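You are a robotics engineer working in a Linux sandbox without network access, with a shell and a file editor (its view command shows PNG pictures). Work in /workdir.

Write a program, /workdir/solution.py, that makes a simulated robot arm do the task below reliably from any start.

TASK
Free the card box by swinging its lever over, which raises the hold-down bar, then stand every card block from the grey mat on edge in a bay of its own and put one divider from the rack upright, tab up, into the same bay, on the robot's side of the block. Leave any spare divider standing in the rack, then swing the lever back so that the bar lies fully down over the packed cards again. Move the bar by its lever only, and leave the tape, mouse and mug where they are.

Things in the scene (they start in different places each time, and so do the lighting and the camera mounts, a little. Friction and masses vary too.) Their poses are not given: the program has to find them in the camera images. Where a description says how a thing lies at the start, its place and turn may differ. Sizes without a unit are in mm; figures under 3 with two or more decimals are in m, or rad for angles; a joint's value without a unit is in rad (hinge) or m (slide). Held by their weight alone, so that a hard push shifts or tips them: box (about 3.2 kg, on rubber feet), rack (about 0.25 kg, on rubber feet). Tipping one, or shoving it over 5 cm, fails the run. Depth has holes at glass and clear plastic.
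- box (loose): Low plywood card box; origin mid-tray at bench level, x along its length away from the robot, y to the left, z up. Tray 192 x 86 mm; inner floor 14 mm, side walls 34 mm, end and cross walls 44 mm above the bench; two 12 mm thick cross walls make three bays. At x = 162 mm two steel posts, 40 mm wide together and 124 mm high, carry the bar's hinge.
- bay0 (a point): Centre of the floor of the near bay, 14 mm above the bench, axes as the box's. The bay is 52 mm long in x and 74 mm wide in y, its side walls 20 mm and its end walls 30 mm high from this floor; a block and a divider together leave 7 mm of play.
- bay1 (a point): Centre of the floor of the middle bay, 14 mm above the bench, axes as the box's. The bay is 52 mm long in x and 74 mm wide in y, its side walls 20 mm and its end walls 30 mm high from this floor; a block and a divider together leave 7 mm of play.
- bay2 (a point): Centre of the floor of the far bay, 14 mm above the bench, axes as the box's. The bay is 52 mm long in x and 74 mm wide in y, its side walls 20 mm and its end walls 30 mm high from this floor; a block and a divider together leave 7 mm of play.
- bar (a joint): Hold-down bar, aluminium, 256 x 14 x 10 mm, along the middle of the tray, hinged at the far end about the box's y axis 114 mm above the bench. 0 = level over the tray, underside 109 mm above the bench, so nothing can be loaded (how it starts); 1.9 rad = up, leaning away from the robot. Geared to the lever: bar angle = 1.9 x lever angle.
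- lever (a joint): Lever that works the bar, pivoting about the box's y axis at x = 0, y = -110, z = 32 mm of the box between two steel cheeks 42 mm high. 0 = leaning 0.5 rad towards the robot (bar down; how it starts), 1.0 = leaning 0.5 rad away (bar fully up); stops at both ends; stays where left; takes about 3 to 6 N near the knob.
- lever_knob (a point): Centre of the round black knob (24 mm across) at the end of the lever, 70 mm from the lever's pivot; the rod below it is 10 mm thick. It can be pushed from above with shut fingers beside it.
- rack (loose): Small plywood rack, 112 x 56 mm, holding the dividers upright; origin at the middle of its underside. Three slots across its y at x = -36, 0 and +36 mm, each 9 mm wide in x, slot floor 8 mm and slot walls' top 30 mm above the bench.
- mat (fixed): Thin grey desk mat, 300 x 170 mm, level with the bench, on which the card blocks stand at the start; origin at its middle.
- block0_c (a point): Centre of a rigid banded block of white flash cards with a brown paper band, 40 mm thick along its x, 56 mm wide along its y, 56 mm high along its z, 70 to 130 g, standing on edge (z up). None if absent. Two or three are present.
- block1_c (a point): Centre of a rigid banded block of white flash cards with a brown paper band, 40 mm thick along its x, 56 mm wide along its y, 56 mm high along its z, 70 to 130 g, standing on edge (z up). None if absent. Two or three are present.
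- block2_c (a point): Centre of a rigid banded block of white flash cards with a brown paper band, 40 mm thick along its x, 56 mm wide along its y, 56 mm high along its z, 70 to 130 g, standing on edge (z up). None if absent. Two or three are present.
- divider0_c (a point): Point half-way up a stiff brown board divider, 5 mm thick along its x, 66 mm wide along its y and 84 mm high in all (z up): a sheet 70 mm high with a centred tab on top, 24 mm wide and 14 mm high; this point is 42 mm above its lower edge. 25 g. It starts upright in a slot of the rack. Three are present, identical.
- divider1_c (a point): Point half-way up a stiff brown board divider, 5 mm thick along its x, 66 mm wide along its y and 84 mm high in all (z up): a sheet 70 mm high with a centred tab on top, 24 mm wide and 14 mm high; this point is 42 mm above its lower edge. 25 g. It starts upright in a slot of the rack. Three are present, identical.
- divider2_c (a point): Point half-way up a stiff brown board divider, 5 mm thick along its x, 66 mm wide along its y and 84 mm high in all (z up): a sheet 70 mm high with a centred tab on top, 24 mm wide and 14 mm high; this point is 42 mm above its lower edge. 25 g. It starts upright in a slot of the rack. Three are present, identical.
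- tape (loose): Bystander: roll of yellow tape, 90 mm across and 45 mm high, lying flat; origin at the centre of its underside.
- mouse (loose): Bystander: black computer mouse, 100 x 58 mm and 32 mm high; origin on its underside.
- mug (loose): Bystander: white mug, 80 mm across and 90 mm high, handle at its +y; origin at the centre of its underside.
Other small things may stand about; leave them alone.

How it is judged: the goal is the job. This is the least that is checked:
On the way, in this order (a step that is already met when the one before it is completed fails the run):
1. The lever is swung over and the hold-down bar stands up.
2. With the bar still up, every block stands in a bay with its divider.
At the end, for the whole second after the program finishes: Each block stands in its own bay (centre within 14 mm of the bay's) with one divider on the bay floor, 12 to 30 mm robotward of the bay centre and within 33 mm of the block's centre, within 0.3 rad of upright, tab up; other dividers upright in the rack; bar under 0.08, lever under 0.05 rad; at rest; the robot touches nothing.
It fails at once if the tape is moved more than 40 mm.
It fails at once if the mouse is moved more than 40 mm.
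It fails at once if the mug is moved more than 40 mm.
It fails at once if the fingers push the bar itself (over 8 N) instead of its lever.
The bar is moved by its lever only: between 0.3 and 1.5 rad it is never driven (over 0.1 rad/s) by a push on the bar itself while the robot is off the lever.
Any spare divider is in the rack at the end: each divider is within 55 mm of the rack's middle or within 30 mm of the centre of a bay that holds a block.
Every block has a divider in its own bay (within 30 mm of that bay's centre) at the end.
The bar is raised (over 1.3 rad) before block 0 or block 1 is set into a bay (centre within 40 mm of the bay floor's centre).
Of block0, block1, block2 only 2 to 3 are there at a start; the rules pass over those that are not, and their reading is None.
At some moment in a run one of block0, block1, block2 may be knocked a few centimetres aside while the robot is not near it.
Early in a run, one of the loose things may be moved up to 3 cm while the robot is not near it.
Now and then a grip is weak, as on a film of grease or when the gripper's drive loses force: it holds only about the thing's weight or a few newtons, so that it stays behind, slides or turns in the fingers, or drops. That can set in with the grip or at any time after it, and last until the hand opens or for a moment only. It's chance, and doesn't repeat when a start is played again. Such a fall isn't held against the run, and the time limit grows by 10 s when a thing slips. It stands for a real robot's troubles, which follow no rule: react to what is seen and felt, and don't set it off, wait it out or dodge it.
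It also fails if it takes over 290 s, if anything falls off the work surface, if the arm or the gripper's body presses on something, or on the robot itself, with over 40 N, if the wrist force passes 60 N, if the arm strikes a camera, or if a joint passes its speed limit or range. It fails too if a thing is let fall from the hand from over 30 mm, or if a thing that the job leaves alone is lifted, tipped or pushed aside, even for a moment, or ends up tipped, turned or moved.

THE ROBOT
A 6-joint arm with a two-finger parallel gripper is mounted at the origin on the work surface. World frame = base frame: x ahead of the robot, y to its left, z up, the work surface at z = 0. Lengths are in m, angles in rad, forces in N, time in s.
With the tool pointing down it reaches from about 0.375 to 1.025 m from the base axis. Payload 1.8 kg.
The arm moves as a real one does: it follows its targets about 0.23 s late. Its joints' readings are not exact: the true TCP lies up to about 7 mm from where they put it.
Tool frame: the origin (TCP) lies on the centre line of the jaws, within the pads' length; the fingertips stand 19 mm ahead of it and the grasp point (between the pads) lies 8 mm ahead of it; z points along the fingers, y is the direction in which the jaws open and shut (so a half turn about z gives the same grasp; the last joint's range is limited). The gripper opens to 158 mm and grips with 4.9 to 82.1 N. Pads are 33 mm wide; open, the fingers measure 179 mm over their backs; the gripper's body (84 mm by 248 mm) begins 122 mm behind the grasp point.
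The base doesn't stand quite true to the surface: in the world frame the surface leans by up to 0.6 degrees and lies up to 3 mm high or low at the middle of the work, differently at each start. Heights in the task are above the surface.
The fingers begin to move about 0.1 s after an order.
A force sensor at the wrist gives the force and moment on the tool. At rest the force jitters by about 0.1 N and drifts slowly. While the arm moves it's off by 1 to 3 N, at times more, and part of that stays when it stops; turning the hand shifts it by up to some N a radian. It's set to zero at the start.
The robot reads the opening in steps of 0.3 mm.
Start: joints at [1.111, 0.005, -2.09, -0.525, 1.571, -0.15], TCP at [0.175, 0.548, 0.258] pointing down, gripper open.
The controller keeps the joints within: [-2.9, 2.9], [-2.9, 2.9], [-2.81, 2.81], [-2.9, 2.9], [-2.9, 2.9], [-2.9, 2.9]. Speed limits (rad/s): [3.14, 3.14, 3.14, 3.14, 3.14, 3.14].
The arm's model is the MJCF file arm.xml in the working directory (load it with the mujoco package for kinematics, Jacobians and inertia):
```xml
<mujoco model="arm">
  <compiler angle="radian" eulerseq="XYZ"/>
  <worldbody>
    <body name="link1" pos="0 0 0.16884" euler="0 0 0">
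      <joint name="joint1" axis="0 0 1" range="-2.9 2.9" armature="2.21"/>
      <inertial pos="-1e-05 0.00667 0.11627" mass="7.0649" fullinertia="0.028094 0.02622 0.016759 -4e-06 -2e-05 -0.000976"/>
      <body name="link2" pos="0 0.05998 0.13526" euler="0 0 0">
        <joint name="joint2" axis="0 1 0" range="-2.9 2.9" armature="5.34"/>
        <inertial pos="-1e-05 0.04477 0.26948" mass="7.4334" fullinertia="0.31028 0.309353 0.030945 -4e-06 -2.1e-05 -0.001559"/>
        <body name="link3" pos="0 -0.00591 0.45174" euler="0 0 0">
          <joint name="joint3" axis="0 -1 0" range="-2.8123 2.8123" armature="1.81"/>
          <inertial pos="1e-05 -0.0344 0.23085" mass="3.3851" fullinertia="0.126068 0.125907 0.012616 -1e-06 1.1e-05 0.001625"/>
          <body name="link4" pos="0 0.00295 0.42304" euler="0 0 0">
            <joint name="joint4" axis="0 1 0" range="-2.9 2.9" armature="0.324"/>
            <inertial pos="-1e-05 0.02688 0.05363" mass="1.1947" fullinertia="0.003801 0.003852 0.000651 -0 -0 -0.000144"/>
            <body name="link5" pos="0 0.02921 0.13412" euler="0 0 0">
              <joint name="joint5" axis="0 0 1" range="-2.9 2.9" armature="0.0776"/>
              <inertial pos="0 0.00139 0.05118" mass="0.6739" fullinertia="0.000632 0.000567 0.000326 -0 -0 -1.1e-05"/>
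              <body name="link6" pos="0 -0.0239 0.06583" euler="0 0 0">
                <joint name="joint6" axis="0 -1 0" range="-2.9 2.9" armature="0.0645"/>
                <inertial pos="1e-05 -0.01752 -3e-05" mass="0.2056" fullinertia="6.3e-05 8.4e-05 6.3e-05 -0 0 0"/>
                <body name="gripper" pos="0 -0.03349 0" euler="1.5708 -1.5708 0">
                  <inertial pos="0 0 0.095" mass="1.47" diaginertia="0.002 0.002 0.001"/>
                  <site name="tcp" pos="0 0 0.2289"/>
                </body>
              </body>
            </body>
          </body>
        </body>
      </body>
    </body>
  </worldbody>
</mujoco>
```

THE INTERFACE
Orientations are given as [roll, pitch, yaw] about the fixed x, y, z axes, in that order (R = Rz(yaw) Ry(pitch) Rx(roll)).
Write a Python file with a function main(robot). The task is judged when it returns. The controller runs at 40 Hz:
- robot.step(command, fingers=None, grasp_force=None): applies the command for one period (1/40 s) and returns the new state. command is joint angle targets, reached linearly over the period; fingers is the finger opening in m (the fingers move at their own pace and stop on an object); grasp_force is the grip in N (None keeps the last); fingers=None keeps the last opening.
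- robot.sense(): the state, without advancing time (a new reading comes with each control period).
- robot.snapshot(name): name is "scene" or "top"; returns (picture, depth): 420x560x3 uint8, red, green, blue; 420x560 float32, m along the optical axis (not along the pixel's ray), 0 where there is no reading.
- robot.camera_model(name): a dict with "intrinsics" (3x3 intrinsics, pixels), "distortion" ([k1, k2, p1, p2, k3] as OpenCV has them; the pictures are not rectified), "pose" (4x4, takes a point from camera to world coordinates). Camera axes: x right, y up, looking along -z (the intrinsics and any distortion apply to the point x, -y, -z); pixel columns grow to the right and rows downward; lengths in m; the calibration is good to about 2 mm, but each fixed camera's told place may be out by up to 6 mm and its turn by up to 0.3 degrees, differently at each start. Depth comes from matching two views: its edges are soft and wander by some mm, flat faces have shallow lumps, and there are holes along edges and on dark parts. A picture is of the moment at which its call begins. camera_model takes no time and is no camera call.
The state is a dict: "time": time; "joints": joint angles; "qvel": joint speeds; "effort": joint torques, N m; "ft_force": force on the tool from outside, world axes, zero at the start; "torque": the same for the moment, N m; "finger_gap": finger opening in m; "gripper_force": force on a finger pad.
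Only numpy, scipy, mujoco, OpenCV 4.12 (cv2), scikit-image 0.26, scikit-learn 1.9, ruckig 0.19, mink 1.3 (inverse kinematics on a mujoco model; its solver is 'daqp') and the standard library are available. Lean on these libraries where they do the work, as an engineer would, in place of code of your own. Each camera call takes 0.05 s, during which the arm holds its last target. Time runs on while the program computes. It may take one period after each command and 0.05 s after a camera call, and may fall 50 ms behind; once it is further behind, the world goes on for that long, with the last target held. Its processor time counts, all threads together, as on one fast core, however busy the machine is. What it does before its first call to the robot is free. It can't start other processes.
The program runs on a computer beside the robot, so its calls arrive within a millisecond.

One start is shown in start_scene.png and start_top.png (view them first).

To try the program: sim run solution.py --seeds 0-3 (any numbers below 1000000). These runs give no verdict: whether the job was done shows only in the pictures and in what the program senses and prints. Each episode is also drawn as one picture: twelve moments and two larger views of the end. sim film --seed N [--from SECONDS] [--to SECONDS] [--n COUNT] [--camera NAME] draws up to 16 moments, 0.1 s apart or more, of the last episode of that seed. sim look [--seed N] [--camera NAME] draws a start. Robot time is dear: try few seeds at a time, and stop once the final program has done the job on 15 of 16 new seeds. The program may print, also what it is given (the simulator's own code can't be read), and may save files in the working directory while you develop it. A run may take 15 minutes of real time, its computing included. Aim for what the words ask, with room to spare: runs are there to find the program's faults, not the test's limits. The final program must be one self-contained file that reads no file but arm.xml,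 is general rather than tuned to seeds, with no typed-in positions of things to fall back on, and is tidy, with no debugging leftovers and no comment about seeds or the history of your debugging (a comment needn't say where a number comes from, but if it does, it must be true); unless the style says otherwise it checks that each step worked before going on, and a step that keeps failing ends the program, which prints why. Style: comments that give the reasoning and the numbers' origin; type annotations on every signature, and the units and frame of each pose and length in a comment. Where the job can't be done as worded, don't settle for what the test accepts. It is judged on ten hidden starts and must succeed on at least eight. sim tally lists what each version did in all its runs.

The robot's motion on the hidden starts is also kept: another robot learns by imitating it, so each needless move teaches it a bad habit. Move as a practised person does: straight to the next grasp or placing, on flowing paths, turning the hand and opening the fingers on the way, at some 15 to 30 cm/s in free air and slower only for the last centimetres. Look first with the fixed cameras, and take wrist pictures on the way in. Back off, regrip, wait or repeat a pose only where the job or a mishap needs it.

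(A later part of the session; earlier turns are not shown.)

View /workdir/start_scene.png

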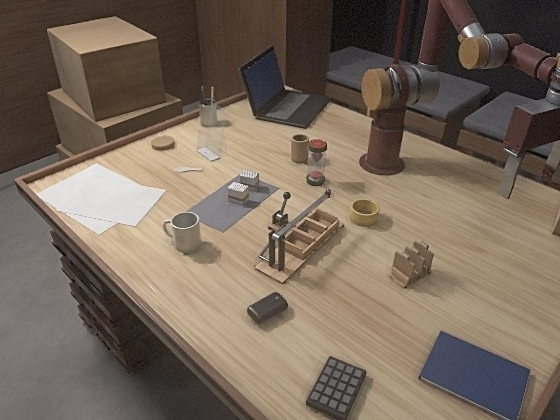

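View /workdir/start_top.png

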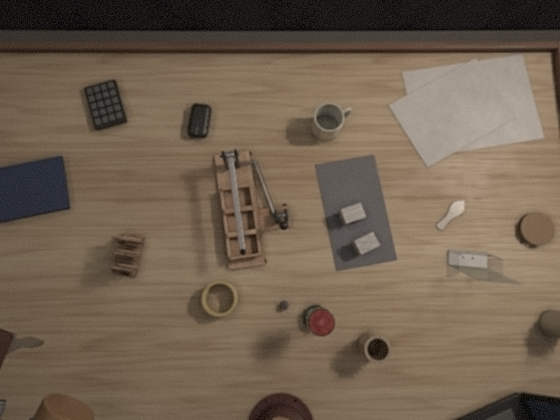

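```bash
cd /workdir/dev; mkdir -p dbg; cp p1.py p2.py p3.py dbg/; python - <<'E'
import re
for n in ('p2','p3'):
    L=open(n+'.py').read().split('\n')
    L=[l for l in L if not re.search(r"print\('",l) and not re.match(r"\s+(a=self|dd=)",l)]
    open(n+'.py','w').write('\n'.join(L))
E
sed -n '/^def find_fallen/,$p' p2.py; sed -n '1,470p' p3.py
```

```bash
cd /workdir/dev; sleep 1; sed -n '471,$p' p3.py
```

```text
def find_fallen(views: Sequence[View], shape: Shape, known: Relief, near: Array) -> Array | None:
    """Pose (bench) of a block or divider that has dropped near a point (m), however it lies.

    The top view (the first) shows patches that rise above the known relief. Each patch's largest
    plane is tried as each kind of face the thing has, and the pictures' edges pick the winner.
    """
    cloud = views[0].cloud()
    cloud = cloud[(np.linalg.norm(cloud[:, :2] - near[:2], axis=1) < 0.25) & (cloud[:, 2] < 0.15)]
    rise = known.room(cloud[:, None])
    cloud, rise = cloud[rise > DIVIDER_THICKNESS / 2], rise[rise > DIVIDER_THICKNESS / 2]
    mask = cv2.morphologyEx((Relief(cloud).heights > 0).astype(np.uint8), cv2.MORPH_CLOSE, np.ones((2, 2), np.uint8))
    labels = cv2.connectedComponents(cv2.morphologyEx(mask, cv2.MORPH_OPEN, np.ones((5, 5), np.uint8)))[1][known.cells(cloud)]
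    bulk = np.bincount(labels, np.minimum(rise, 8 * MM) * (labels > 0), minlength=1)
    # The thing's pose in the frame of each kind of face (origin at its middle, z out of it).
    if shape is BLOCK:
        model = BANDED_BLOCK  # the band tells which way is up
        faces = [planar(0, 0, -BLOCK_HEIGHT), rigid((0, np.pi / 2, 0), (-BLOCK_HEIGHT / 2, 0, -BLOCK_THICKNESS / 2)),
                 rigid((np.pi / 2, 0, 0), (0, BLOCK_HEIGHT / 2, -BLOCK_WIDTH / 2))]
    else:
        model, faces = DIVIDER, [rigid((0, np.pi / 2, 0), (-38 * MM, 0, -DIVIDER_THICKNESS / 2))]
    best, best_support = None, 0.33  # a fallen divider was seen to get 0.4 or more
    for label in np.argsort(-bulk)[:3]:
        patch = cloud[labels == label]
        if label == 0 or len(patch) < 100:
            continue
        frame = main_plane(patch)
        for face in faces:
            laid = model.moved(face)
            lowest = laid.parts[:, 0, 2].min()
            level = frame[2, 2] == 1 and abs(frame[2, 3] + lowest) < 4 * MM
            if frame[2, 3] + lowest * frame[2, 2] < -4 * MM:  # it would reach into the bench
                continue
            for yaw in np.arange(0, 2 * np.pi, np.pi / 12):
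                start = (planar(*frame[:2, 3], -lowest) if level else frame) @ planar(0, 0, 0, yaw)
                edge_sets = [Edges(view, laid, start) for view in views]
                pose = fit(edge_sets, start, {0: 12 * MM, 1: 12 * MM, 5: 0.15})
                support = mean_support(edge_sets, pose)
                if support > best_support:
                    best, best_support = pose @ face, support
    return best


def divider_votes(views: Sequence[View], seat: Array, in_rack: bool) -> tuple[float, Array]:
    """Evidence for a divider in the plane of a seat (bench pose) in a slot or beside a block, and its rough pose.

    Points spread over the sheet vote for a pose where the depth shows a surface at them, and
    against it where a camera sees through them.
    """
    sheet = np.array([(0, y, z) for y in range(-28, 29, 8) for z in (35, 47, 58, 66)] + [(0, y, 79) for y in (-7, 0, 7)]) * MM
    middle = planar(0, 0, 40 * MM)
    leans, rolls = ((-0.15, 0, 0.15), (0,)) if in_rack else ((-0.08, 0), (0, -0.3, 0.3, -0.6, 0.6))
    turns = [rigid((0, lean, 0)) @ middle @ rigid((roll, 0, 0)) @ np.linalg.inv(middle) for lean in leans for roll in rolls]
    shifts = np.array([(0, y, z) for z in ((3,) if in_rack else (3, 11, 19)) for y in range(-36, 37, 6)]) * MM
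    local = np.array([apply(turn, sheet) for turn in turns])[:, None] + shifts[:, None]
    exposed = local[..., 2] > (30 * MM if in_rack else BLOCK_HEIGHT + 6 * MM)  # lower down, any surface would do
    votes = np.zeros(local.shape[:2])
    for view in views:
        behind = np.nan_to_num(view.behind(apply(seat, local).reshape(-1, len(sheet), 3)), nan=-1).reshape(exposed.shape)
        votes += (np.maximum(1 - (behind / (18 * MM)) ** 2, 0) * exposed - 0.7 * (behind > 30 * MM)).sum(2)
    return float(votes.max()), seat @ planar(0, shifts[votes.max(0).argmax(), 1], 0)


def find_stuck(views: Sequence[View], seat: Array, screens: Sequence[Screen]) -> Array | None:
    """Pose (bench) of the divider at a seat in a bay if it is stuck on a side wall; None if it stands properly."""
    wall_y, wall_z = BAY_WIDTH / 2, SIDE_WALL_TOP - BAY_FLOOR
    # Stuck, it has one lower corner on the floor and its lower edge on that wall's top.
    rolled = [rigid((side * roll, 0, 0), (0, side * (wall_y - wall_z / np.tan(roll)), 0)) @ planar(0, side * DIVIDER_WIDTH / 2, 0)
              for side in (1, -1) for roll in (0.32, 0.38, 0.46, 0.56, 0.7)]
    pivot = planar(0, 0, BAY_WALL_TOP - BAY_FLOOR)  # it may also lean out over the near wall
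    found = []
    for placings, leans in (([np.eye(4)], (0, -0.08, -0.16)), (rolled, (0, -0.1, -0.2, -0.3))):
        fits = []
        for placing, lean in itertools.product(placings, leans):
            start = seat @ pivot @ rigid((0, lean, 0)) @ np.linalg.inv(pivot) @ placing
            edge_sets = [Edges(view, DIVIDER_TOP, start, screens) for view in views]
            pose = fit(edge_sets, start, {0: 3 * MM, 1: 3 * MM, 3: 0.04}, 5)
            fits.append((mean_support(edge_sets, pose), pose))
        found.append(max(fits, key=lambda pair: pair[0]))
    (proper, _), (stuck, pose) = found
    return pose if stuck > proper + 0.03 else None  # the true case was seen to lead by 0.07 or more, a false one never


def find_in_hand(view: View, shape: Shape, pose: Array, tool: Array, screens: Sequence[Screen]) -> Array:
    """Pose (bench) of a load that may be turned or shifted a long way between the pads of a tool (bench pose)."""
    middle = planar(0, 0, shape.parts[:, 1, 2].max() / 2)
    centred = shape.moved(np.linalg.inv(middle))
    axis = int(abs(pose[:3, :3].T @ tool[:3, 1]).argmax())  # of the load, along the jaws
    best, best_support = pose, 0.0
    for turn in np.linspace(-0.3, 0.3, 5):
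        start = nudged(pose @ middle, [3 + axis], [turn])
        edges = Edges(view, centred, start, screens)
        seen = fit([edges], start, {1 - axis: 18 * MM, 2: 18 * MM, 3 + axis: 0.12}, 13)
        if (support := mean_support([edges], seen)) > best_support:
            best, best_support = seen @ np.linalg.inv(middle), support
    return best


def main_plane(points: Array) -> Array:
    """Frame (bench) in the middle of the largest plane among bench points, with z out of it, upwards."""
    triples = points[np.random.default_rng(0).integers(len(points), size=(150, 3))]
    normals = np.cross(triples[:, 1] - triples[:, 0], triples[:, 2] - triples[:, 0])
    normals /= np.linalg.norm(normals, axis=1, keepdims=True) + 1e-12
    on_plane = abs(((points - triples[:, :1]) * normals[:, None]).sum(2)) < 3 * MM
    inliers = points[on_plane[(on_plane.sum(1) * (abs(normals[:, 2]) > 0.3)).argmax()]]
    normal = np.linalg.svd(inliers - inliers.mean(0), full_matrices=False)[2][2]
    axis = np.cross((0, 0, 1), normal * np.sign(normal[2]))
    slope = np.arcsin(min(np.linalg.norm(axis), 1))
    # The depth's lumps tilt a small face by up to about 0.1 rad, so less than that counts as level.
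    return rigid(axis / np.sin(slope) * slope if slope > 0.12 else (0, 0, 0), inliers.mean(0))


# --------------------------------------------------------------------------------------- job

BLOCK_BITE, DIVIDER_BITE = 30 * MM, 24 * MM  # of the fingertips; in a bay they clear the walls and the block
BLOCK_SEAT = 4.5 * MM  # beyond the bay's centre: 1.5 mm from the far wall, leaving the gap for the divider
CLEARANCE, MARGIN = 18 * MM, 12 * MM  # over, and beside, whatever the hand passes
INSIDE = 9 * MM  # a divider this near a bay's floor is between the side walls, even if it has turned by 0.3 rad
TRIES = 4  # for each step
VOTES = 5  # in divider_votes a hidden seat was seen to get about 0, an empty one -6 or less, a divider 6 or more


class Mishap(Exception):
    """A step went wrong in a way that another try can mend."""


@dataclass
class Load:
    """What the hand holds."""
    shape: Shape
    width: float  # m, between the pads
    grip: Array  # its pose in the tool frame
    source: Array  # the hand's place where it was taken
    release: float  # m, the opening that lets it go
    doubtful: bool = False  # whether the grip's pose is no more than a guess


@dataclass
class Grasp:
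    """A way to take a standing block from above."""
    block: Thing
    crosswise: bool  # across its thickness instead of its width
    bite: float  # m, of the fingertips below its top
    spare: float  # m, of opening beyond the block

    @property
    def width(self) -> float:
        """The block's size between the pads (m)."""
        return BLOCK_THICKNESS if self.crosswise else BLOCK_WIDTH

    @property
    def opening(self) -> float:
        """The finger opening (m) on the way down."""
        return self.width + self.spare

    def place(self) -> Array:
        """The hand's place."""
        tcp = apply(self.block.pose, (0, 0, BLOCK_HEIGHT - self.bite + FINGERTIP))
        return np.r_[tcp, half_turn(yaw_of(self.block.pose) + np.pi / 2 * self.crosswise), 0]


class Job:
    """The packing job, and what is known about the bench."""

    def __init__(self, robot: Any, kinematics: Kinematics) -> None:
        self.cameras = {name: Camera(name, robot.camera_model(name)) for name in CAMERAS}
        self.calibration = Calibration(self.cameras, kinematics)
        self.hand_doubt = 16 * MM  # how far the hand may be from where it is thought to be
        self.lever = 0.0  # rad
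        self.load: Load | None = None
        self.lost: list[tuple[Shape, Array]] = []  # what has dropped, and about where (bench, m)
        self.fallen: list[Screen] = []  # a dropped thing that has been found, while the hand goes to it
        self.packed: dict[int, Array] = {}  # poses of the blocks in the box's frame, by bay
        self.divided: dict[int, Array] = {}  # likewise for the dividers
        self.leans = {0: 0.0, 1: 0.0, 2: 0.0}  # rad, of the dividers in the rack, by slot
        joints = robot.sense()["joints"]
        self.views = [View(camera, *robot.snapshot(name), joints) for name, camera in self.cameras.items()]
        self.box, self.blocks, self.rack = self.survey(self.views)
        self.first_top = self.views[0]
        self.clutter, self.fittings = self.survey_rest(self.first_top)
        self.leeway = Relief(self.clutter).grown(MARGIN + 30 * MM)  # a bystander may yet be moved by 3 cm
        self.spots = [block.pose for block in self.blocks]  # places on the mat (bench) with room for the hand
        self.arm = Arm(robot, self.calibration)

    # ---- looking

    def survey(self, views: list[View]) -> tuple[Thing, list[Thing], Thing]:
        """Find the box, the blocks and the rack in the first pictures, and make both cameras agree on them."""
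        for view in views:
            self.calibration.see_bench(view)
        pose, score = search(views[:1], BOX_SHUT, REACH_CENTRE, REACH, np.arange(-0.7, 0.71, 0.07), BOX_BAND)[0]
        if score < 0.2:
            raise Failure("the card box is not to be seen")
        box = Thing(BOX_SHUT, pose, BOX_BAND, 0.05)
        # Blocks were seen to score 0.7 or more, and other things below 0.5.
        found = search(views[:1], BLOCK, REACH_CENTRE, REACH, np.arange(-1.5, 1.6, 0.2), BLOCK_BAND, 3)
        blocks = [Thing(BLOCK, pose, BLOCK_BAND, 0.18) for pose, score in found if score > 0.58]
        if len(blocks) < 2:
            raise Failure("fewer than two card blocks are to be seen")
        for thing in [*blocks, box]:
            singles = [Thing(thing.shape, thing.seek([view], 18 * MM)[0], thing.band, thing.turn) for view in views]
            for single, view in zip(singles, views):
                single.measure([view])
            thing.pose, thing.edges = singles[0].pose, singles[0].edges + singles[1].edges
            self.calibration.see_thing(thing.edges, thing.pose)
        # Thin dividers show poorly in the depth, where the mug can rival them; but they are brown.
        found = search(views, FULL_RACK, REACH_CENTRE, REACH, np.arange(-1.5, 1.6, 0.15), RACK_BAND, 4)
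        sheets = np.array([(x, y, 0.06) for x in SLOT_X for y in (-0.02, 0, 0.02)])
        pose, score = max(found, key=lambda pair: pair[1] + min(views[1].brownness(apply(pair[0], sheets)), 0.15))
        if score < 0.3:
            raise Failure("the rack with its dividers is not to be seen")
        rack = Thing(FULL_RACK, pose, RACK_BAND, 0.1)
        rack.pose = rack.seek(views, 6 * MM)[0]
        rack.measure(views)
        return box, blocks, rack

    def survey_rest(self, top: View) -> tuple[Array, Array]:
        """Points (m) on the bystanders, in the bench frame, and on the lever's linkage, in the box's frame."""
        cloud = top.cloud(2)
        cloud = cloud[(cloud[:, 2] > 7 * MM) & (cloud[:, 2] < 0.22)]  # above the noise, below the arm
        hand = self.calibration.tool(top.joints)[:2, 3]
        cloud = cloud[np.linalg.norm(cloud[:, :2] - hand, axis=1) > 0.13]  # its edges smear down to the bench
        local = apply(np.linalg.inv(self.box.pose), cloud)
        on_linkage = ((local[:, :2] > (-0.05, -0.15)) & (local[:, :2] < (0.18, -0.05))).all(1) & (local[:, 1] > 0.4 * local[:, 0] - 0.16)
        fittings, cloud = local[on_linkage & (local[:, 2] < 45 * MM)], cloud[~on_linkage]
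        for thing in [self.box, self.rack, *self.blocks]:
            local = apply(np.linalg.inv(thing.pose), cloud)[:, :2]
            low, high = thing.shape.parts[:, 0, :2].min(0), thing.shape.parts[:, 1, :2].max(0)
            cloud = cloud[((local < low - 18 * MM) | (local > high + 18 * MM)).any(1)]  # depth smears edges
        return cloud, fittings

    def look(self) -> list[View]:
        """Take a picture with each camera (top, scene), and refine the calibration on the hand in them."""
        views = {}
        for name in ("scene", "top"):  # the scene camera shows more of the housing, so it leads
            views[name] = self.arm.snapshot(self.cameras[name])
            if self.calibration.see_hand(views[name], self.hand_doubt):
                self.hand_doubt = self.hand_doubt / 2 if self.hand_doubt > 6 * MM else 0.0
        self.arm.tick()
        self.views = [views[name] for name in CAMERAS]
        return self.views

    def contents(self) -> list[Screen]:
        """The blocks and dividers in the box."""
        return [(shape, self.box.pose @ pose) for shape, poses in ((BLOCK, self.packed), (DIVIDER, self.divided))
                for pose in poses.values()]

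    def screens(self) -> list[Screen]:
        """The box and its contents."""
        return [(self.box.shape, self.box.pose), *self.contents()]

    def relief(self, margin: float, without: Thing | None = None) -> Relief:
        """Everything known to stand on the bench, save one thing, widened by a margin (m)."""
        knob = knob_centre(self.lever) + KNOB_RADIUS * np.array([(x, y, 1) for x, y in np.ndindex(3, 3)]) * 0.8 - (0.8 * KNOB_RADIUS, 0.8 * KNOB_RADIUS, -0.2 * KNOB_RADIUS)
        bar = [bar_line(BAR_UP * self.lever) + (0, y, 5 * MM) for y in (-6 * MM, 0, 6 * MM)]
< truncated lines 255-326 >
...ap that a well placed block leaves in a bay."""
        return self.box.pose @ planar(BAY_X[bay] + (BLOCK_SEAT - (BLOCK_THICKNESS + BAY_LENGTH) / 2) / 2, 0, BAY_FLOOR)

    def waiting(self) -> list[int]:
        """The bays that have a block but no divider, the farthest first."""
        return sorted(self.packed.keys() - self.divided.keys(), reverse=True)

    def face(self, bay: int) -> float:
        """How far the bay's block reaches towards the robot (x in the box's frame, m)."""
        return float(apply(self.packed[bay], BLOCK.corners[0])[:, 0].min())

    def cramped(self, bay: int) -> bool:
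        """Whether the bay's block leaves a divider less than 2 mm of play."""
        return self.face(bay) - (BAY_X[bay] - BAY_LENGTH / 2) < DIVIDER_THICKNESS + 2 * MM

    def follow_packed(self, views: Sequence[View]) -> None:
        """Notice if a block that still waits for its divider has been knocked about in its bay."""
        for bay in self.waiting():
            block = Thing(BLOCK, self.box.pose @ self.packed[bay], PACKED_BAND, 0.08)
            screens = [screen for screen in self.screens() if not np.allclose(screen[1], block.pose)]
            block.edges = [Edges(view, BLOCK, block.pose, screens) for view in views]
            block.measure(views, screens, self.box.pose @ planar(BAY_X[bay] - 2 * MM, 0, BAY_FLOOR))
            seen = np.linalg.inv(self.box.pose) @ block.pose
            # Within the pictures' noise, where the hand left it is the better guess.
            if np.linalg.norm((seen - self.packed[bay])[:2, 3]) > 3.5 * MM or abs(yaw_of(seen)) > 0.09:
                self.packed[bay] = seen
            self.arm.tick()

    def check_box(self, views: Sequence[View]) -> None:
        """Make sure that what was put into the box stands there."""
        for bay, pose in list(self.divided.items()):
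            if divider_votes(views, self.box.pose @ pose, in_rack=False)[0] < -VOTES:
                del self.divided[bay]
                self.lost.append((DIVIDER, apply(self.box.pose, pose[:3, 3])))
                raise Mishap(f"no divider is to be seen standing in bay {bay}")
        for bay in self.waiting():
            pose = self.box.pose @ self.packed[bay]
            top = apply(pose, [[(x, y, BLOCK_HEIGHT) for x in (-0.009, 0, 0.009) for y in (-0.017, 0, 0.017)]])
            off = views[0].heights(top) - top[..., 2]
            if (off < 0.1).all() and (abs(off) > 8 * MM).sum() > 3:
                del self.packed[bay]
                self.lost.append((BLOCK, pose[:3, 3]))
                raise Mishap(f"the block in bay {bay} is not standing on its floor")

    def check_load(self, view: View, least: float) -> None:
        """Look whether the load has slid or turned between the pads by more than this (m), and note how it now sits."""
        load, tool = self.load, self.calibration.tool(view.joints)
        pose = tool @ load.grip
        screens = [(finger_shape(load.width), tool), *self.screens()]
        if load.doubtful:
            seen = find_in_hand(view, load.shape, pose, tool, screens)
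            load.grip, load.doubtful = np.linalg.inv(tool) @ seen, False
            self.arm.tick()
            return
        edges = Edges(view, BANDED_BLOCK if load.shape is BLOCK else DIVIDER, pose, screens)
        # A load slides down and swings about the jaws' axis; it hardly moves sideways.
        pads = planar(*apply(np.linalg.inv(load.grip), (0, 0, 7 * MM)))
        edges.points = edges.points - pads[:3, 3]
        seen = fit([edges], pose @ pads, {2: 22 * MM, 3 + int(abs(load.grip[1, :3]).argmax()): 0.25}, 31)
        gain = mean_support([edges], seen) - mean_support([edges], pose @ pads)
        change = np.linalg.inv(pose) @ seen @ np.linalg.inv(pads)
        if gain > 0.1 and np.linalg.norm(change[:3, 3]) > least and change[2, 3] < least:
            load.grip = load.grip @ change

    # ---- moving about

    def hand_points(self, opening: float) -> Array:
        """Points (tool frame, m) outlining the hand at an opening (m), and its load."""
        fingers = outline(finger_shape(opening))
        parts = [outline(HAND_BODY), fingers]
        if self.load:
            parts.append(apply(self.load.grip, outline(self.load.shape)))
        return np.vstack(parts)

    def safe_heights(self, places: Array) -> Array:
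        """Lowest TCP height (m, bench) at each place with hand and load clear of everything below."""
        gap = self.load.width if self.load else max(self.arm.opening or 0, self.arm.state["finger_gap"])
        points = self.hand_points(gap)
        tips = points[points[:, 2] == FINGERTIP]
        points = np.vstack([points, tips * (1, 0.5, 1), tips * (1, 0, 1)])  # nothing may pass between the fingers
        points = np.array([apply(tool_pose(place), points) for place in places[::2]])
        room = np.minimum(self.relief(MARGIN).room(points), self.leeway.room(points))
        return places[:, 2] - np.repeat(room, 2)[:len(places)] + CLEARANCE

    def set_off(self, goal: Array, gently: float = 6 * MM) -> None:
        """Plan a rise, gentle at first (m), and a level move to above the goal as soon as obstacles allow."""
        arm = self.arm
        start, begin = arm.plan[-1], arm.left()
        level = line((goal - start) * (1, 1, 0, 1, 1), FREE_SPEED)
        needed = self.safe_heights(start + level)
        arch = 10 * MM if self.load else 22 * MM  # room to round the corners; less with a load, which could drop
        climb = max(needed.max(), goal[2]) + arch - start[2]
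        if climb <= arch:  # already high enough: glide there
            arm.add(line(np.r_[goal[:2] - start[:2], climb, goal[3:] - start[3:]], FREE_SPEED), begin)
            return
        # Joint friction makes the hand veer by some mm if it shoots up from rest, so it eases off first.
        gently = min(gently, climb)
        arm.add(line((0, 0, climb - gently), FREE_SPEED), arm.add(line((0, 0, gently), 0.8 * NEAR_SPEED), begin) - 6)
        needed[np.linalg.norm(level * (1, 1, 0, 0.04, 0.04), axis=1) < 1 * MM] = 0  # still in line with the start
        wait = np.searchsorted(arm.plan[begin + 1:, 2], needed) - np.arange(len(level))
        arm.add(level, begin + max(wait.max(), 0))

    def come_down(self, goal: Array, slow: float, speed: float) -> None:
        """Plan the descent to the goal, the last stretch (m) at a low speed (m/s), correcting the aim first."""
        arm = self.arm
        arm.add(line((goal - arm.plan[-1]) * (1, 1, 0, 1, 1), FREE_SPEED))
        drop = arm.plan[-1, 2] - goal[2]
        slow = min(slow, drop)
        fast, creep = -line((0, 0, drop - slow), FREE_SPEED), -line((0, 0, slow), speed)
        needed = self.safe_heights(arm.plan)
        allowed = np.searchsorted(-fast[:, 2], arm.plan[:, 2] - needed)  # periods of descent at each moment
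        aside = np.linalg.norm((arm.plan - goal) * (1, 1, 0, 0.04, 0.04), axis=1) > 1 * MM
        wait = (np.arange(len(needed)) - allowed)[aside].max(initial=0)
        arm.add(creep, max(arm.add(fast, wait) - 7, wait))  # the overlap keeps the hand from pausing in between

    def approach(self, goal: Callable[[], Array], opening: float, slow: float,
                 update: Callable[[list[View]], None] = lambda views: None, wary: bool = False) -> bool:
        """Go to a place that depends on what is seen, looking on the way; False if the hand meets something.

        The last stretch (m) is slow enough to stop if a fingertip lands on the thing. If wary, it
        may be shifted until the hand is near, so the scene camera looks once more on the way down.
        """
        arm = self.arm
        self.set_off(goal())
        start = arm.plan[0]
        arm.run(until=24, stop=lambda: bool(np.linalg.norm(arm.plan[0, :2] - start[:2]) > 10 * MM))  # clear of the last thing
        arm.opening = opening
        for periods in (65, 24) if self.hand_doubt else (24,):  # twice while the hand is yet to be found
            arm.run(until=periods)
            update(self.look())
        self.come_down(goal(), slow, NEAR_SPEED)
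        if wary:
            arm.run(until=int((arm.plan[:, 2] < arm.plan[-1, 2] + slow).sum()) + 10)
            update([arm.snapshot(self.cameras["scene"])])
            if np.linalg.norm((goal() - arm.plan[-1]) * (1, 1, 1, 0.03, 0)) > 4 * MM:
                arm.brake()
                self.set_off(goal())
                self.come_down(goal(), slow, NEAR_SPEED)
        arm.run(until=30)
        if arm.settle(2.5 * MM, stop=arm.feeler(7)):
            return True
        arm.halt()
        return False

    def grip(self, width: float, squeeze: float, over: float = 1.5 * MM) -> list[View]:
        """Shut the fingers with a force (N) on something of this width (m); returns the pictures taken meanwhile.

        If they stop wider by more than so much (m), it sits askew between the pads.
        """
        self.arm.opening, self.arm.squeeze = 0.0, squeeze
        views = self.look()
        for _ in range(30):
            if self.arm.state["gripper_force"] > 0.9 * squeeze:
                break
            self.arm.tick()
        if not self.holds(width, over):
            raise Mishap(f"the fingers shut to {self.arm.state['finger_gap'] / MM:.0f} mm, not {width / MM:.0f} mm")
        return views

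    def holds(self, width: float, over: float = 6 * MM) -> bool:
        """Whether the finger opening matches this width (m), being at most so much (m) over it."""
        return -min(4 * MM, width / 2) < self.arm.state["finger_gap"] - width < over

    def take(self, shape: Shape, width: float, pose: Array, release: float) -> None:
        """Note that the thing which stood at a pose (bench) is now in the hand, and watch over the grip."""
        grip = np.linalg.inv(self.arm.tool()) @ pose
        # The jaws centre it, and square it to the pads.
        axis = grip[:3, int(abs(grip[1, :3]).argmax())]
        centre = apply(grip, (0, 0, shape.parts[:, 1, 2].max() / 2))
        grip = rigid(np.cross(axis * np.sign(axis[1]), (0, 1, 0)), centre * (1, 0, 1)) @ rigid(shift=-centre) @ grip
        self.load = Load(shape, width, grip, self.arm.plan[-1].copy(), release)
        self.arm.watch = self.watch_grip

    def watch_grip(self) -> None:
        """Raise a Mishap if the load has gone, or if the grip fails while it can still be set back."""
        arm, load = self.arm, self.load
        if not self.holds(load.width):
            self.lost.append((load.shape, arm.place()[:3]))
            arm.opening, arm.watch, self.load = load.release, None, None
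            raise Mishap("the load has slipped from the fingers")
        if arm.state["gripper_force"] < 0.5 * arm.squeeze and np.linalg.norm(arm.plan[0] - load.source) < 18 * MM:
            arm.watch = None
            arm.brake()
            arm.add(line(load.source - arm.plan[-1], 0.7 * NEAR_SPEED), arm.left())
            arm.settle(1.5 * MM, stop=arm.feeler(5))
            arm.halt()
            self.lost.append((load.shape, load.source[:3]))
            self.let_go()
            raise Mishap("the grip went weak, so the load was set back")

    def let_go(self) -> None:
        """Open the fingers, taking pictures meanwhile."""
        arm, load = self.arm, self.load
        arm.opening, arm.watch, self.load = load.release, None, None
        self.look()
        for _ in range(20):
            if arm.state["finger_gap"] > load.width + 6 * MM:
                break
            arm.tick()

    def place_for(self, pose: Array) -> Array:
        """The hand's place that puts the load at a pose (bench)."""
        return place_of(pose @ np.linalg.inv(self.load.grip))

    def lower(self, entry: Array, seat: Array, rim: float) -> Array | None:
        """Lower the load in line with the entry pose, and once past the rim (m above the floor) into the seat.

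        Both poses (bench) are those of the load on the floor. If it meets something on the way,
        returns where (x, y from the tool's axis; bench axes, m).
        """
        arm = self.arm
        goal = self.place_for(entry) + (0, 0, 0.5 * MM, 0, 0)  # a hair short, so that nothing is under load at release
        # The lagging arm hits a wall with up to 1 N per mm/s, unless the load gives, as a divider does.
        slow = rim + 8 * MM
        self.come_down(goal, slow, NEAR_SPEED * (1.1 if self.load.width == DIVIDER_THICKNESS else 0.8))
        arm.add(line(self.place_for(seat) - self.place_for(entry), 0.02), np.argmax(arm.plan[:, 2] < goal[2] + rim - 5 * MM))
        # The wrist reading is only quiet once the arm has slowed down.
        quiet = arm.left() - int(np.argmax(arm.plan[:, 2] < goal[2] + slow - 14 * MM))
        if arm.run(until=quiet, stop=arm.feeler(7)) and arm.settle(0.7 * MM, stop=arm.feeler(4)):
            return None
        contact, push = arm.contact(arm.place()[2] - (arm.tool() @ self.load.grip)[2, 3]), arm.push()[:3]
        arm.halt()
        drop = arm.plan[0, 2] - goal[2]
        if 2 * MM < drop < rim - 5 * MM and np.linalg.norm(push[:2]) > push[2]:  # it only rubs on a wall: give way
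            arm.add(line(np.r_[push[:2] / np.linalg.norm(push[:2]) * 0.7 * MM, -drop], NEAR_SPEED))
            arm.run(until=arm.left() - 10, stop=arm.feeler(12))
            if arm.settle(0.7 * MM, stop=arm.feeler(5)):
                return None
            arm.halt()
        return contact

    def deliver(self, aim: Callable[[], tuple[Array, Array]], rim: float, lowest_wall: float, gently: float = 6 * MM,
                update: Callable[[list[View], int], None] = lambda views, attempt: None) -> Array:
        """Carry the load to the (entry, seat) poses that aim() gives, and let it go; returns its pose (bench).

        The rim and the lowest wall that it could land on are heights (m) above the seat's floor.
        """
        arm, load, shift = self.arm, self.load, np.zeros(3)
        self.set_off(self.place_for(aim()[0]), gently)
        update(self.views, 0)
        for attempt in range(TRIES + 1):
            arm.run(until=30)
            views = self.look()
            # This look was seen to err by up to 7 mm for a block, and by more for a divider, which
            # hardly stands out from the wood. So it has its full say only once something is amiss.
            if attempt or load.doubtful or load.shape is BLOCK:
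                self.check_load(views[1], 4 * MM if attempt else 9 * MM)
            self.follow(self.box, views)
            if attempt:
                update(views, attempt)
            entry, seat = (pose @ rigid(shift=shift) for pose in aim())
            contact = self.lower(entry, seat, rim)
            pose = arm.tool() @ load.grip
            height = pose[2, 3] - seat[2, 3]
            x, y = np.zeros(2) if contact is None else contact @ seat[:2, :2]
            on_side_wall = INSIDE < height < lowest_wall + 9 * MM and abs(y) > 15 * MM and load.width == DIVIDER_THICKNESS
```

```text
            # A load that has slid hangs lower, so it meets the floor early.
            if height < lowest_wall - 3 * MM and not on_side_wall or height < lowest_wall + 5 * MM and attempt > 1:
                self.let_go()
                return rigid(shift=-seat[:3, :3] @ shift) @ pose  # the sidesteps only made up for an error
            # It stands on a wall: move away from where it pushed back. A divider is too thin for
            # that to tell along x, but there the height says whether it met the block or the end wall.
            if height > rim + 20 * MM:
                pass  # that high up there is no wall: the wrist reading has drifted, or the load has slid
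            elif on_side_wall:
                shift[1] -= np.sign(y) * 3 * MM
            elif load.shape is BLOCK:
                shift[0] -= np.sign(x) * 3 * MM
            elif rim > 40 * MM:
                shift[0] += 1.5 * MM if height < 40 * MM else -2 * MM
            else:
                shift[0] = (-1) ** attempt * (1 + attempt // 2) * 2.5 * MM
            arm.add(line((0, 0, max(rim - height, 0) + 8 * MM), 2 * NEAR_SPEED))
            arm.settle(2 * MM)
        raise Failure("the load will not go down into its place")

    # ---- the steps

    def swing(self, end: float) -> None:
        """Straddle the knob and push it along its arc to the stop at this lever angle (rad).

        The jaws lie along the box, which keeps the long housing out of the bar's sweep.
        """
        arm, first, opening, standoff = self.arm, self.lever, 46 * MM, 9 * MM
        sign = 1 if end else -1

        def place(lever: float, back: float = 0.0) -> Array:
            # While the knob climbs, a pad that rubbed on it would jam it, so the pad climbs faster
            # than the ball's skin. It ends 7 mm below the centre; from 11 mm on it would meet the rod.
            bite = np.interp(abs(lever - end), (0.5, 1), (7 * MM, 16 * MM))
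            tcp = knob_centre(lever) + (sign * (opening / 2 - KNOB_RADIUS - back), 0, FINGERTIP - bite)
            return np.r_[apply(self.box.pose, tcp), yaw_of(self.box.pose) + np.pi / 2, 0]

        def update(views: list[View]) -> None:
            self.follow(self.box, views)
            self.check_box(views)

        if not self.approach(lambda: place(first, standoff), opening, 30 * MM, update, wary=not self.packed):
            raise Mishap("the fingers met something beside the knob")
        if not self.packed:  # the box may still be shifted with the fingers at the knob
            self.follow(self.box, [arm.snapshot(self.cameras["scene"])])
            if np.linalg.norm((place(first, standoff) - arm.plan[-1])[:3]) > 6 * MM:
                raise Mishap("the box has been moved")
        sweep = max(abs(end - first) - 0.07, 0.01)
        angles = first + sign * sweep * progress(sweep * LEVER_LENGTH, 0.06)
        arm.add(line(place(first) - place(first, standoff), NEAR_SPEED))
        arm.add(np.array([place(angle) for angle in angles]) - place(first), 7)
        arm.add(line(place(end + sign * 0.12) - place(angles[-1]), 0.02), arm.left() - 6)  # feel for the stop
        jammed, stopped = arm.feeler(22), arm.feeler(9)  # N; the lever itself takes up to 6
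        if not (arm.run(until=26, stop=jammed) and arm.settle(0.5 * MM, stop=stopped)):
            arm.halt()
        short = sign * (place(end) - arm.place())[:3] @ self.box.pose[:3, 0]
        arm.add(line(place(end, standoff) - arm.plan[-1], NEAR_SPEED))  # so that the pad cannot drag it back up
        self.lever = self.measure_lever(self.look())
        if short > 3 * MM or abs(self.lever - end) > 0.12:
            self.lever = float(np.clip(self.lever, 0.03, 0.97))
            raise Mishap("the lever has not reached its stop")
        self.lever, self.box.shape = end, BOX_OPEN if end else BOX_SHUT

    def block_grasp(self, block: Thing) -> tuple[Grasp, int]:
        """The best way to take a standing block that leaves the fingers room, and its rank (0 is best)."""
        relief = self.relief(3 * MM, without=block)
        choices = [Grasp(block, crosswise, bite, spare * MM) for bite in (BLOCK_BITE, BLOCK_BITE / 2)
                   for crosswise in (False, True) for spare in (24, 16, 10)]
        for rank, grasp in enumerate(choices):
            if relief.room(apply(tool_pose(grasp.place()), outline(finger_shape(grasp.opening)))) > 0:
                return grasp, rank
        raise Failure("a block stands where the fingers cannot get around it")

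    def free_spot(self, near: Array) -> Array:
        """The pose (bench) of the nearest of the blocks' first places on the mat that is now clear."""
        relief = self.relief(30 * MM)
        spots = [spot for spot in self.spots if relief.room(spot[None, :3, 3]) > -10 * MM]
        if not spots:
            raise Failure("there is no clear spot to stand a block on")
        return min(spots, key=lambda spot: np.linalg.norm(spot[:2, 3] - near[:2]))

    def take_block(self, block: Thing) -> Grasp:
        """Go to a standing block and grip it; returns how."""
        grasp = self.block_grasp(block)[0]

        def update(views: list[View]) -> None:
            nonlocal grasp
            self.follow_blocks(views)
            self.arm.tick()
            block.measure(views, self.screens())
            grasp = self.block_grasp(block)[0]
            self.arm.opening = grasp.opening

        try:
            if not self.approach(lambda: grasp.place(), grasp.opening, BLOCK_BITE + 8 * MM, update, wary=block.pose[2, 3] == 0):
                raise Mishap("the fingers met something on the way down to the block")
            self.grip(grasp.width, 25)
        except Mishap:
            if block in self.blocks:
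                self.lose(block)
            raise
        yaw = self.arm.plan[-1, 3] - np.pi / 2 * grasp.crosswise
        block.refit()
        self.blocks.remove(block)
        self.take(BLOCK, grasp.width, planar(*block.pose[:3, 3], yaw), grasp.width + 20 * MM)
        return grasp

    def note_packed(self, pose: Array) -> Array:
        """The pose in the box's frame of a thing that was let go at this pose (bench) over a bay's floor."""
        return planar(*apply(np.linalg.inv(self.box.pose), pose[:3, 3])[:2], BAY_FLOOR)

    def load_block(self, bay: int) -> None:
        """Carry a block into the bay and stand it by the far wall.

        A block that can only be taken crosswise is first moved to a clear spot on the mat.
        """
        def aim() -> tuple[Array, Array]:
            # It enters in the middle, since joint friction can make the hand veer by 2 or 3 mm.
            return tuple(self.box.pose @ planar(BAY_X[bay] + x, 0, BAY_FLOOR) for x in (0, BLOCK_SEAT))

        def update(views: list[View], attempt: int) -> None:
            if not attempt:
                self.follow(self.box, views)
                self.follow_rack(views)

        self.follow_blocks(self.views)
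        # The least cramped goes first, and among equals the nearest to the robot.
        block = min(self.blocks, key=lambda block: (max(self.block_grasp(block)[1], 1), block.pose[0, 3]))
        if self.take_block(block).crosswise:
            yaw = yaw_of(self.arm.tool() @ self.load.grip)
            seat = planar(*self.free_spot(block.pose[:3, 3])[:3, 3], np.pi * round(yaw / np.pi))
            self.deliver(lambda: (seat, seat), 0.0, 20 * MM)
            self.blocks.append(Thing(BLOCK, seat, BLOCK_BAND, 0.18))
        else:
            self.packed[bay] = self.note_packed(self.deliver(aim, BAY_WALL_TOP - BAY_FLOOR, SIDE_WALL_TOP - BAY_FLOOR, update=update))

    def reseat_block(self, bay: int) -> None:
        """Lift the bay's block just off the floor and move it back to the far wall."""
        arm, pose = self.arm, self.packed.pop(bay)
        block = Thing(BLOCK, self.box.pose @ pose, PACKED_BAND, 0.08)
        self.blocks.append(block)
        self.take_block(block)
        seat = self.box.pose @ planar(BAY_X[bay] + BLOCK_SEAT, 0, BAY_FLOOR)
        arm.add(line((0, 0, 3 * MM), NEAR_SPEED))
        arm.add(line((self.place_for(seat) - arm.plan[0]) * (1, 1, 0, 1, 0), NEAR_SPEED / 2), 4)
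        arm.add(line((0, 0, -2.5 * MM), NEAR_SPEED), arm.left() - 4)
        arm.run(until=arm.left() - 14, stop=arm.feeler(15))  # it may rub on the near wall at first
        if not arm.settle(0.7 * MM, stop=arm.feeler(6)):
            arm.halt()
        self.packed[bay] = self.note_packed(arm.tool() @ self.load.grip)
        self.let_go()
        if self.cramped(bay):
            raise Mishap("the block will not move to the far wall")

    def load_divider(self) -> None:
        """Take a divider from the rack, and stand it on the robot's side of a block that has none."""
        if not self.leans:
            raise Failure("no divider is left in the rack")
        arm, slot, earlier = self.arm, max(self.leans), self.views

        def tab(which: int) -> float:
            return apply(leaning(which, self.leans[which]), (0, 0, DIVIDER_HEIGHT))[0]

        def grasp(x: float) -> Array:
            tcp = apply(self.rack.pose, (x, 0, SLOT_FLOOR + DIVIDER_HEIGHT - DIVIDER_BITE + FINGERTIP))
            return np.r_[tcp, yaw_of(self.rack.pose) + np.pi / 2, 0]

        def straddle() -> Array:
            # Over the tab, but aside if the neighbour leans into the near finger's way.
            squeeze = 36 * MM - (tab(slot) - tab(slot - 1)) if slot - 1 in self.leans else 0
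            return grasp(tab(slot) + np.clip(squeeze / 2, 0, 7 * MM))

        def update(views: list[View]) -> None:
            self.follow_rack(views)
            self.measure_leans([*earlier, *views])

        if not self.approach(straddle, 26 * MM, DIVIDER_BITE + 8 * MM, update):
            raise Mishap("the fingers met something on the way down to the divider")
        if np.linalg.norm(grasp(SLOT_X[slot]) - arm.plan[-1]) > 2 * MM:  # stand it up before the pads force it to
            arm.add(line(grasp(SLOT_X[slot]) - arm.plan[-1], NEAR_SPEED))
            arm.settle(1.5 * MM)
        views = self.grip(DIVIDER_THICKNESS, 15)
        self.rack.refit()
        self.follow_packed(views)
        self.check_box(views)
        if all(self.cramped(bay) for bay in self.waiting()):
            raise Mishap("a block has been knocked into the divider's gap")
        del self.leans[slot]
        self.take(DIVIDER, DIVIDER_THICKNESS, self.rack.pose @ leaning(slot, 0), 28 * MM)
        self.seat_divider(SLOT_WALL_TOP - SLOT_FLOOR + 4 * MM)

    def seat_divider(self, gently: float) -> None:
        """Draw the held divider out gently for this far (m), and stand it in the farthest gap that is free."""
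        bay = min(self.waiting(), key=self.cramped)

        def aim() -> tuple[Array, Array]:
            # It passes the block's top edge well clear, and the lower end wall hugging the block.
            touching = self.face(bay) - DIVIDER_THICKNESS / 2
            return tuple(self.box.pose @ planar(touching - gap, 0, BAY_FLOOR) for gap in (4.5 * MM, 1.8 * MM))

        def update(views: list[View], attempt: int) -> None:
            if attempt:
                self.follow_packed(views)
                if self.cramped(bay) or attempt == TRIES:
                    self.rack_divider()
                    raise Mishap("the divider does not go into its gap, so it was put back")

        pose = self.deliver(aim, BLOCK_HEIGHT, SIDE_WALL_TOP - BAY_FLOOR, gently, update)
        if pose[2, 3] > BAY_FLOOR + INSIDE:
            self.lost.append((DIVIDER, pose[:3, 3]))
            raise Mishap("the divider was not felt to go right down")
        self.divided[bay] = self.note_packed(pose)

    def rack_divider(self) -> None:
        """Stand the held divider in a free slot of the rack."""
        slot = max(self.free_slots())
        seat = self.rack.pose @ leaning(slot, 0)
        seat = seat @ planar(0, 0, 0, np.pi * (seat[:3, 0] @ (self.arm.tool() @ self.load.grip)[:3, 0] < 0))
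        self.deliver(lambda: (seat, seat), SLOT_WALL_TOP - SLOT_FLOOR, SLOT_WALL_TOP - SLOT_FLOOR)
        self.leans[slot] = 0.0

    def free_slots(self) -> set[int]:
        """The rack's slots that hold no divider."""
        return set(range(len(SLOT_X))) - self.leans.keys()

    # ---- after a mishap

    def back_off(self) -> None:
        """Open the fingers and rise clear of whatever they were at."""
        arm = self.arm
        arm.brake()
        if arm.opening == 0 and arm.state["finger_gap"] > 2 * MM:
            arm.opening = max(arm.state["finger_gap"] + 22 * MM, 28 * MM)
            for _ in range(10):
                arm.tick()
        self.set_off(arm.plan[-1] * (1, 1, 1, 1, 0))
        arm.run()
        if self.lever in (0, 1):
            self.follow(self.box, self.look())

    def stand_aside(self, spot: Array) -> list[View]:
        """Move the arm out of both cameras' way to a spot (bench, m), and take quiet pictures."""
        arm = self.arm
        # The wrist and forearm hang over the bench on the hand's right, and more so near the base.
        bearing = np.arctan2(spot[1], spot[0])
        bearing += -0.55 if bearing > 0.15 else 0.75 if bearing < -0.4 else -0.6
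        goal = np.array([0.55 * np.cos(bearing), 0.55 * np.sin(bearing), 0.17, arm.plan[-1, 3], 0])
        self.set_off(goal)
        arm.settle(5 * MM)
        depths = [arm.snapshot(self.cameras["top"]).depth for _ in range(2)]
        views = self.look()
        depth = np.median([*depths, views[0].depth], axis=0)
        views[0].depth = np.float32(depth + (depth > 0) * self.first_top.lumps())  # they stay, and rival a flat divider
        return views

    def find_put_away(self, shape: Shape, spot: Array, views: Sequence[View]) -> bool:
        """Look for a lost thing near a spot (bench, m) where it stands properly, and enter it in the books."""
        if shape is BLOCK:
            pose = self.find_standing(views, spot)
            if pose is not None:
                self.blocks.append(Thing(BLOCK, pose, BLOCK_BAND, 0.18))
                self.blocks[-1].measure(views, self.screens())
                return True
            for bay in set(range(len(BAY_X))) - self.packed.keys():
                block = Thing(BLOCK, self.box.pose @ planar(BAY_X[bay], 0, BAY_FLOOR), PACKED_BAND, 0.08)
                block.pose, score = block.seek(views, 6 * MM)
                top = apply(block.pose, [[(x, y, BLOCK_HEIGHT) for x in (-0.009, 0.009) for y in (-0.017, 0.017)]])
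                if score > 0.5 and (abs(views[0].heights(top) - top[..., 2]) < 6 * MM).all():
                    block.measure(views, self.screens())
                    self.packed[bay] = np.linalg.inv(self.box.pose) @ block.pose
                    return True
            return False
        for slot in self.free_slots():
            seat = self.rack.pose @ leaning(slot, 0)
            votes, pose = divider_votes(views, seat, in_rack=True)
            if votes > 2 * VOTES and np.linalg.norm((pose - seat)[:3, 3]) < 7 * MM:
                self.leans[slot] = 0.0
                return True
        return False

    def sort_out_divider(self, views: Sequence[View]) -> bool:
        """Look for the lost divider in the gaps and slots, and seat it anew if it is askew; False if it is elsewhere."""
        for bay in self.waiting():
            if divider_votes(views, self.gap_in(bay), in_rack=False)[0] > VOTES:
                pose = find_stuck(views, self.gap_in(bay), self.screens())
                if pose is None:
                    self.divided[bay] = self.note_packed(self.gap_in(bay))
                    self.lost.pop()
                else:
                    self.pull_out(pose, self.gap_in(bay))
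                return True
        for slot in self.free_slots():
            votes, pose = divider_votes(views, self.rack.pose @ leaning(slot, 0), in_rack=True)
            if votes > 2 * VOTES:
                self.pull_out(pose, pose)
                return True
        return False

    def retrieve(self) -> None:
        """Find what was dropped and, unless it stands properly, stand it up on the mat or in the rack."""
        shape, spot = self.lost[-1]
        if self.find_put_away(shape, spot, self.views):
            self.lost.pop()
            return
        views = self.stand_aside(spot)
        if self.find_put_away(shape, spot, views):
            self.lost.pop()
            return
        if shape is DIVIDER and self.sort_out_divider(views):
            return
        pose = find_fallen(views, shape, self.relief(9 * MM), spot)
        if pose is None:
            raise Mishap("what was dropped is not to be seen")
        self.lost[-1] = shape, pose[:3, 3]
        self.stand_up(shape, pose)

    def pull_out(self, pose: Array, seat: Array) -> None:
        """Take a divider that is stuck askew at a pose near its seat (both bench) by its faces, and seat it anew."""
        arm, opening = self.arm, 30 * MM
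        place = np.r_[apply(pose, (0, 0, DIVIDER_HEIGHT - 12 * MM)), yaw_of(seat) + np.pi / 2, 0]
        place[2] += FINGERTIP + 12 * MM - DIVIDER_BITE
        place[2] -= min(self.relief(0).room(apply(tool_pose(place), outline(finger_shape(opening)))) - 4 * MM, 0)
        self.fallen = [(DIVIDER, pose)]
        arrived = self.approach(lambda: place, opening, 45 * MM)
        self.fallen = []
        if not arrived:
            raise Mishap("the fingers met something on the way down to the divider")
        arm.add(line(seat[:3, 0] * (seat[:3, 0] @ (seat[:3, 3] - place[:3])), NEAR_SPEED))  # undo its lean
        arm.settle(1.5 * MM)
        self.grip(DIVIDER_THICKNESS, 15)
        self.lost.pop()
        self.take(DIVIDER, DIVIDER_THICKNESS, pose, 28 * MM)
        self.load.doubtful = True
        self.seat_divider(40 * MM)

    def arm_room(self, place: Array, relief: Relief) -> float:
        """Least height (m) of the housing and the wrist above the relief at a place; negative if out of reach."""
        arm, kinematics = self.arm, self.calibration.kinematics
        joints = arm.targets
        above = place + (0, 0, 0.12, 0, 0)
        for passed in [*np.linspace(arm.plan[-1], above, 12)[1:], place]:
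            joints = self.calibration.joints(tool_pose(passed), joints, arm.errors)
            # Near a joint's limit, with the elbow straight, or with the wrist's axes in line:
            if abs(joints).max() > 2.75 or joints[2] > -0.55 or abs(np.sin(joints[4])) < 0.25:
                return -1.0
        kinematics.forward(joints)
        # The wrist's three links count as balls of 60 mm radius.
        underside = 60 * MM * np.array([(0, 0, -1), (1, 0, -0.7), (-1, 0, -0.7), (0, 1, -0.7), (0, -1, -0.7)])
        wrist = kinematics.data.xpos[4:7, None] + underside
        return float(relief.room(np.vstack([apply(tool_pose(place), outline(HAND_BODY)), *wrist])))

    def fallen_grasps(self, shape: Shape, pose: Array) -> Iterator[tuple[Array, float, Array, float]]:
        """Ways to take a fallen thing at a pose (bench), so that tilting the hand can stand it up.

        Yields the hand's place, the width (m) between the pads, the thing's pose as the hand
        regards it, and a cost (m).
        """
        relief, middle = self.relief(0), planar(0, 0, BLOCK_HEIGHT / 2)
        if shape is BLOCK:  # its square cards would stand on any of their four edges, though the first is the right one
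            anchor, quarters, widths = BLOCK_HEIGHT / 2, range(4), (BLOCK_WIDTH, BLOCK_THICKNESS)
        else:  # the pads go a little above its centre of mass
            anchor, quarters, widths = 50 * MM, range(1), (DIVIDER_WIDTH,)
        for quarter, width, side, share in itertools.product(quarters, widths, (0, np.pi), (0, 0.2, 0.35, 0.48, 0.62)):
            lying = pose @ middle @ rigid((quarter * np.pi / 2, 0, 0)) @ np.linalg.inv(middle) @ planar(0, 0, 0, side)
            jaws = lying[:3, 0 if width == BLOCK_THICKNESS else 1]
            yaw = np.arctan2(-jaws[0], jaws[1])
            pitch = np.arctan2(lying[:3, 2] @ (np.cos(yaw), np.sin(yaw), 0), lying[2, 2])
            if abs(jaws[2]) > 0.45 or abs(pitch) > 2.0:  # those faces look up and down, or it is upside down
                continue
            place = np.r_[apply(lying, (0, 0, anchor)), yaw, share * pitch]
            place[:3] -= tool_pose(place)[:3, 2] * GRASP_POINT
            # The pads' corners go no lower than what it lies on.
            lift = max(-relief.room(apply(tool_pose(place), outline(finger_shape(width + 18 * MM)))), 0)
            place[2] += lift
            if lift < 26 * MM:
                yield place, width, lying, 0.05 * (quarter > 0) + 3 * max(lift - FINGERTIP, 0) + 0.1 * abs(jaws[2])

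    def stand_up(self, shape: Shape, pose: Array) -> None:
        """Take a fallen thing at a pose (bench) with the hand tilted, and tilt the other way to stand it up.

        Where there is no room for that, it is laid flat on the mat for another try.
        """
        arm, near, wide = self.arm, self.relief(4 * MM), self.relief(15 * MM)
        spot = self.free_spot(pose[:3, 3])[:2, 3]
        if shape is BLOCK:
            thickness = BLOCK_THICKNESS
            upright = [planar(*spot, 0, yaw) for yaw in (-np.pi / 2, 0, np.pi / 2)]
        else:
            thickness = DIVIDER_THICKNESS
            upright = [self.rack.pose @ leaning(slot, 0) @ planar(0, 0, 0, yaw) for slot in self.free_slots() for yaw in (0, np.pi)]
        # Lying across the arm's reach, it can be taken with the hand tilted either way.
        flat = [planar(*spot, thickness / 2, yaw) @ rigid((0, pitch, 0)) @ planar(0, 0, -35 * MM)
                for yaw, pitch in itertools.product((-np.pi / 2, np.pi / 2), repeat=2)]
        options = []
        for place, width, lying, cost in self.fallen_grasps(shape, pose):
            room = self.arm_room(place, wide)
            for index, seat in enumerate(upright + flat if room > 8 * MM else ()):
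                tool, standing = seat @ np.linalg.inv(lying) @ tool_pose(place), index < len(upright)
                end = place_of(tool)
                if abs(end[4]) > 1.35 or abs(tool[2, 1]) > 0.5:  # the hand would lie too flat, or on its side
                    continue
                if standing and near.room(apply(tool_pose(end), outline(finger_shape(width)))) < 0:
                    continue
                least = min(room, self.arm_room(end, wide), 40 * MM)  # more room than that is no better
                turning = abs(end[3] - place[3]) + abs(place[3] - arm.plan[-1, 3]) + abs(end[4] - place[4])
                if least > 8 * MM:
                    options.append((standing, least - cost - 0.01 * turning, place, width, lying, seat))
        if not options:
            raise Failure("what was dropped lies where the hand cannot take it")
        standing, _, place, width, lying, seat = max(options, key=lambda option: option[:2])
        opening = width + 18 * MM
        self.fallen = [(shape, pose)]
        self.approach(lambda: place + (0, 0, 1 * MM, 0, 0), opening, 40 * MM)
        self.fallen = []
        if shape is DIVIDER:  # its edge is only 5 mm high, so the pads feel for what it lies on
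            arm.add(line((0, 0, -12 * MM), 0.015))
            arm.settle(0.5 * MM, stop=arm.feeler(3))
            arm.halt()
            arm.add(line((0, 0, 1 * MM), NEAR_SPEED))  # a pad that rubs on the bench can jam
            arm.settle(0.3 * MM)
        self.grip(width, 40, over=5 * MM)
        self.lost.pop()
        self.take(shape, width, lying, opening)
        rim = SLOT_WALL_TOP - SLOT_FLOOR if standing and shape is DIVIDER else 0.0
        self.deliver(lambda: (seat, seat), rim, max(rim, 20 * MM))
        self.lost.append((shape, seat[:3, 3]))  # it is entered in the books once it is seen to stand
        if not standing:
            raise Mishap("there was no room to stand it up, so it was laid on the mat")
        self.back_off()

    # ---- the whole

    def next_step(self) -> tuple[str, Callable[[], None]] | None:
        """What is to be done next, with a name for it; None when the job is finished."""
        waiting = self.waiting()
        if self.lost:
            return "picking up what was dropped", self.retrieve
        if not self.blocks and not waiting:
            return ("shutting the box", lambda: self.swing(0.0)) if self.lever > 0 else None
        if self.lever < 1:
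            return "opening the box", lambda: self.swing(1.0)
        for bay in filter(self.cramped, waiting):
            return f"making room for the divider in bay {bay}", lambda: self.reseat_block(bay)
        if self.blocks:  # all blocks go in first: that saves turning the hand, and no divider is in their way
            bay = min(set(range(len(BAY_X))) - self.packed.keys())
            return f"putting a block into bay {bay}", lambda: self.load_block(bay)
        return f"putting in divider {len(self.divided) + 1}", self.load_divider

    def run(self) -> None:
        """Work through the steps, trying each again after a mishap, and end with the hand clear."""
        failures: Counter[str] = Counter()
        while step := self.next_step():
            name, action = step
            try:
                action()
            except Mishap as mishap:
                print(f"While {name}: {mishap}.")
                failures[name] += 1
                self.back_off()
                if failures[name] >= TRIES:
                    raise Failure(f"{name} failed {TRIES} times") from mishap
        self.arm.add(line((0, 0, 50 * MM), FREE_SPEED), self.arm.left())
        self.arm.settle(1 * MM)


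def main(robot: Any) -> None:
    """Entry point."""
    kinematics = Kinematics()
    try:
        job=Job(robot, kinematics); job.run()
        print("Done: the box is packed and shut.",job.calibration.errors[12:26]*1e3)
    except Failure as failure:
        print(f"Stopped: {failure}.")
```

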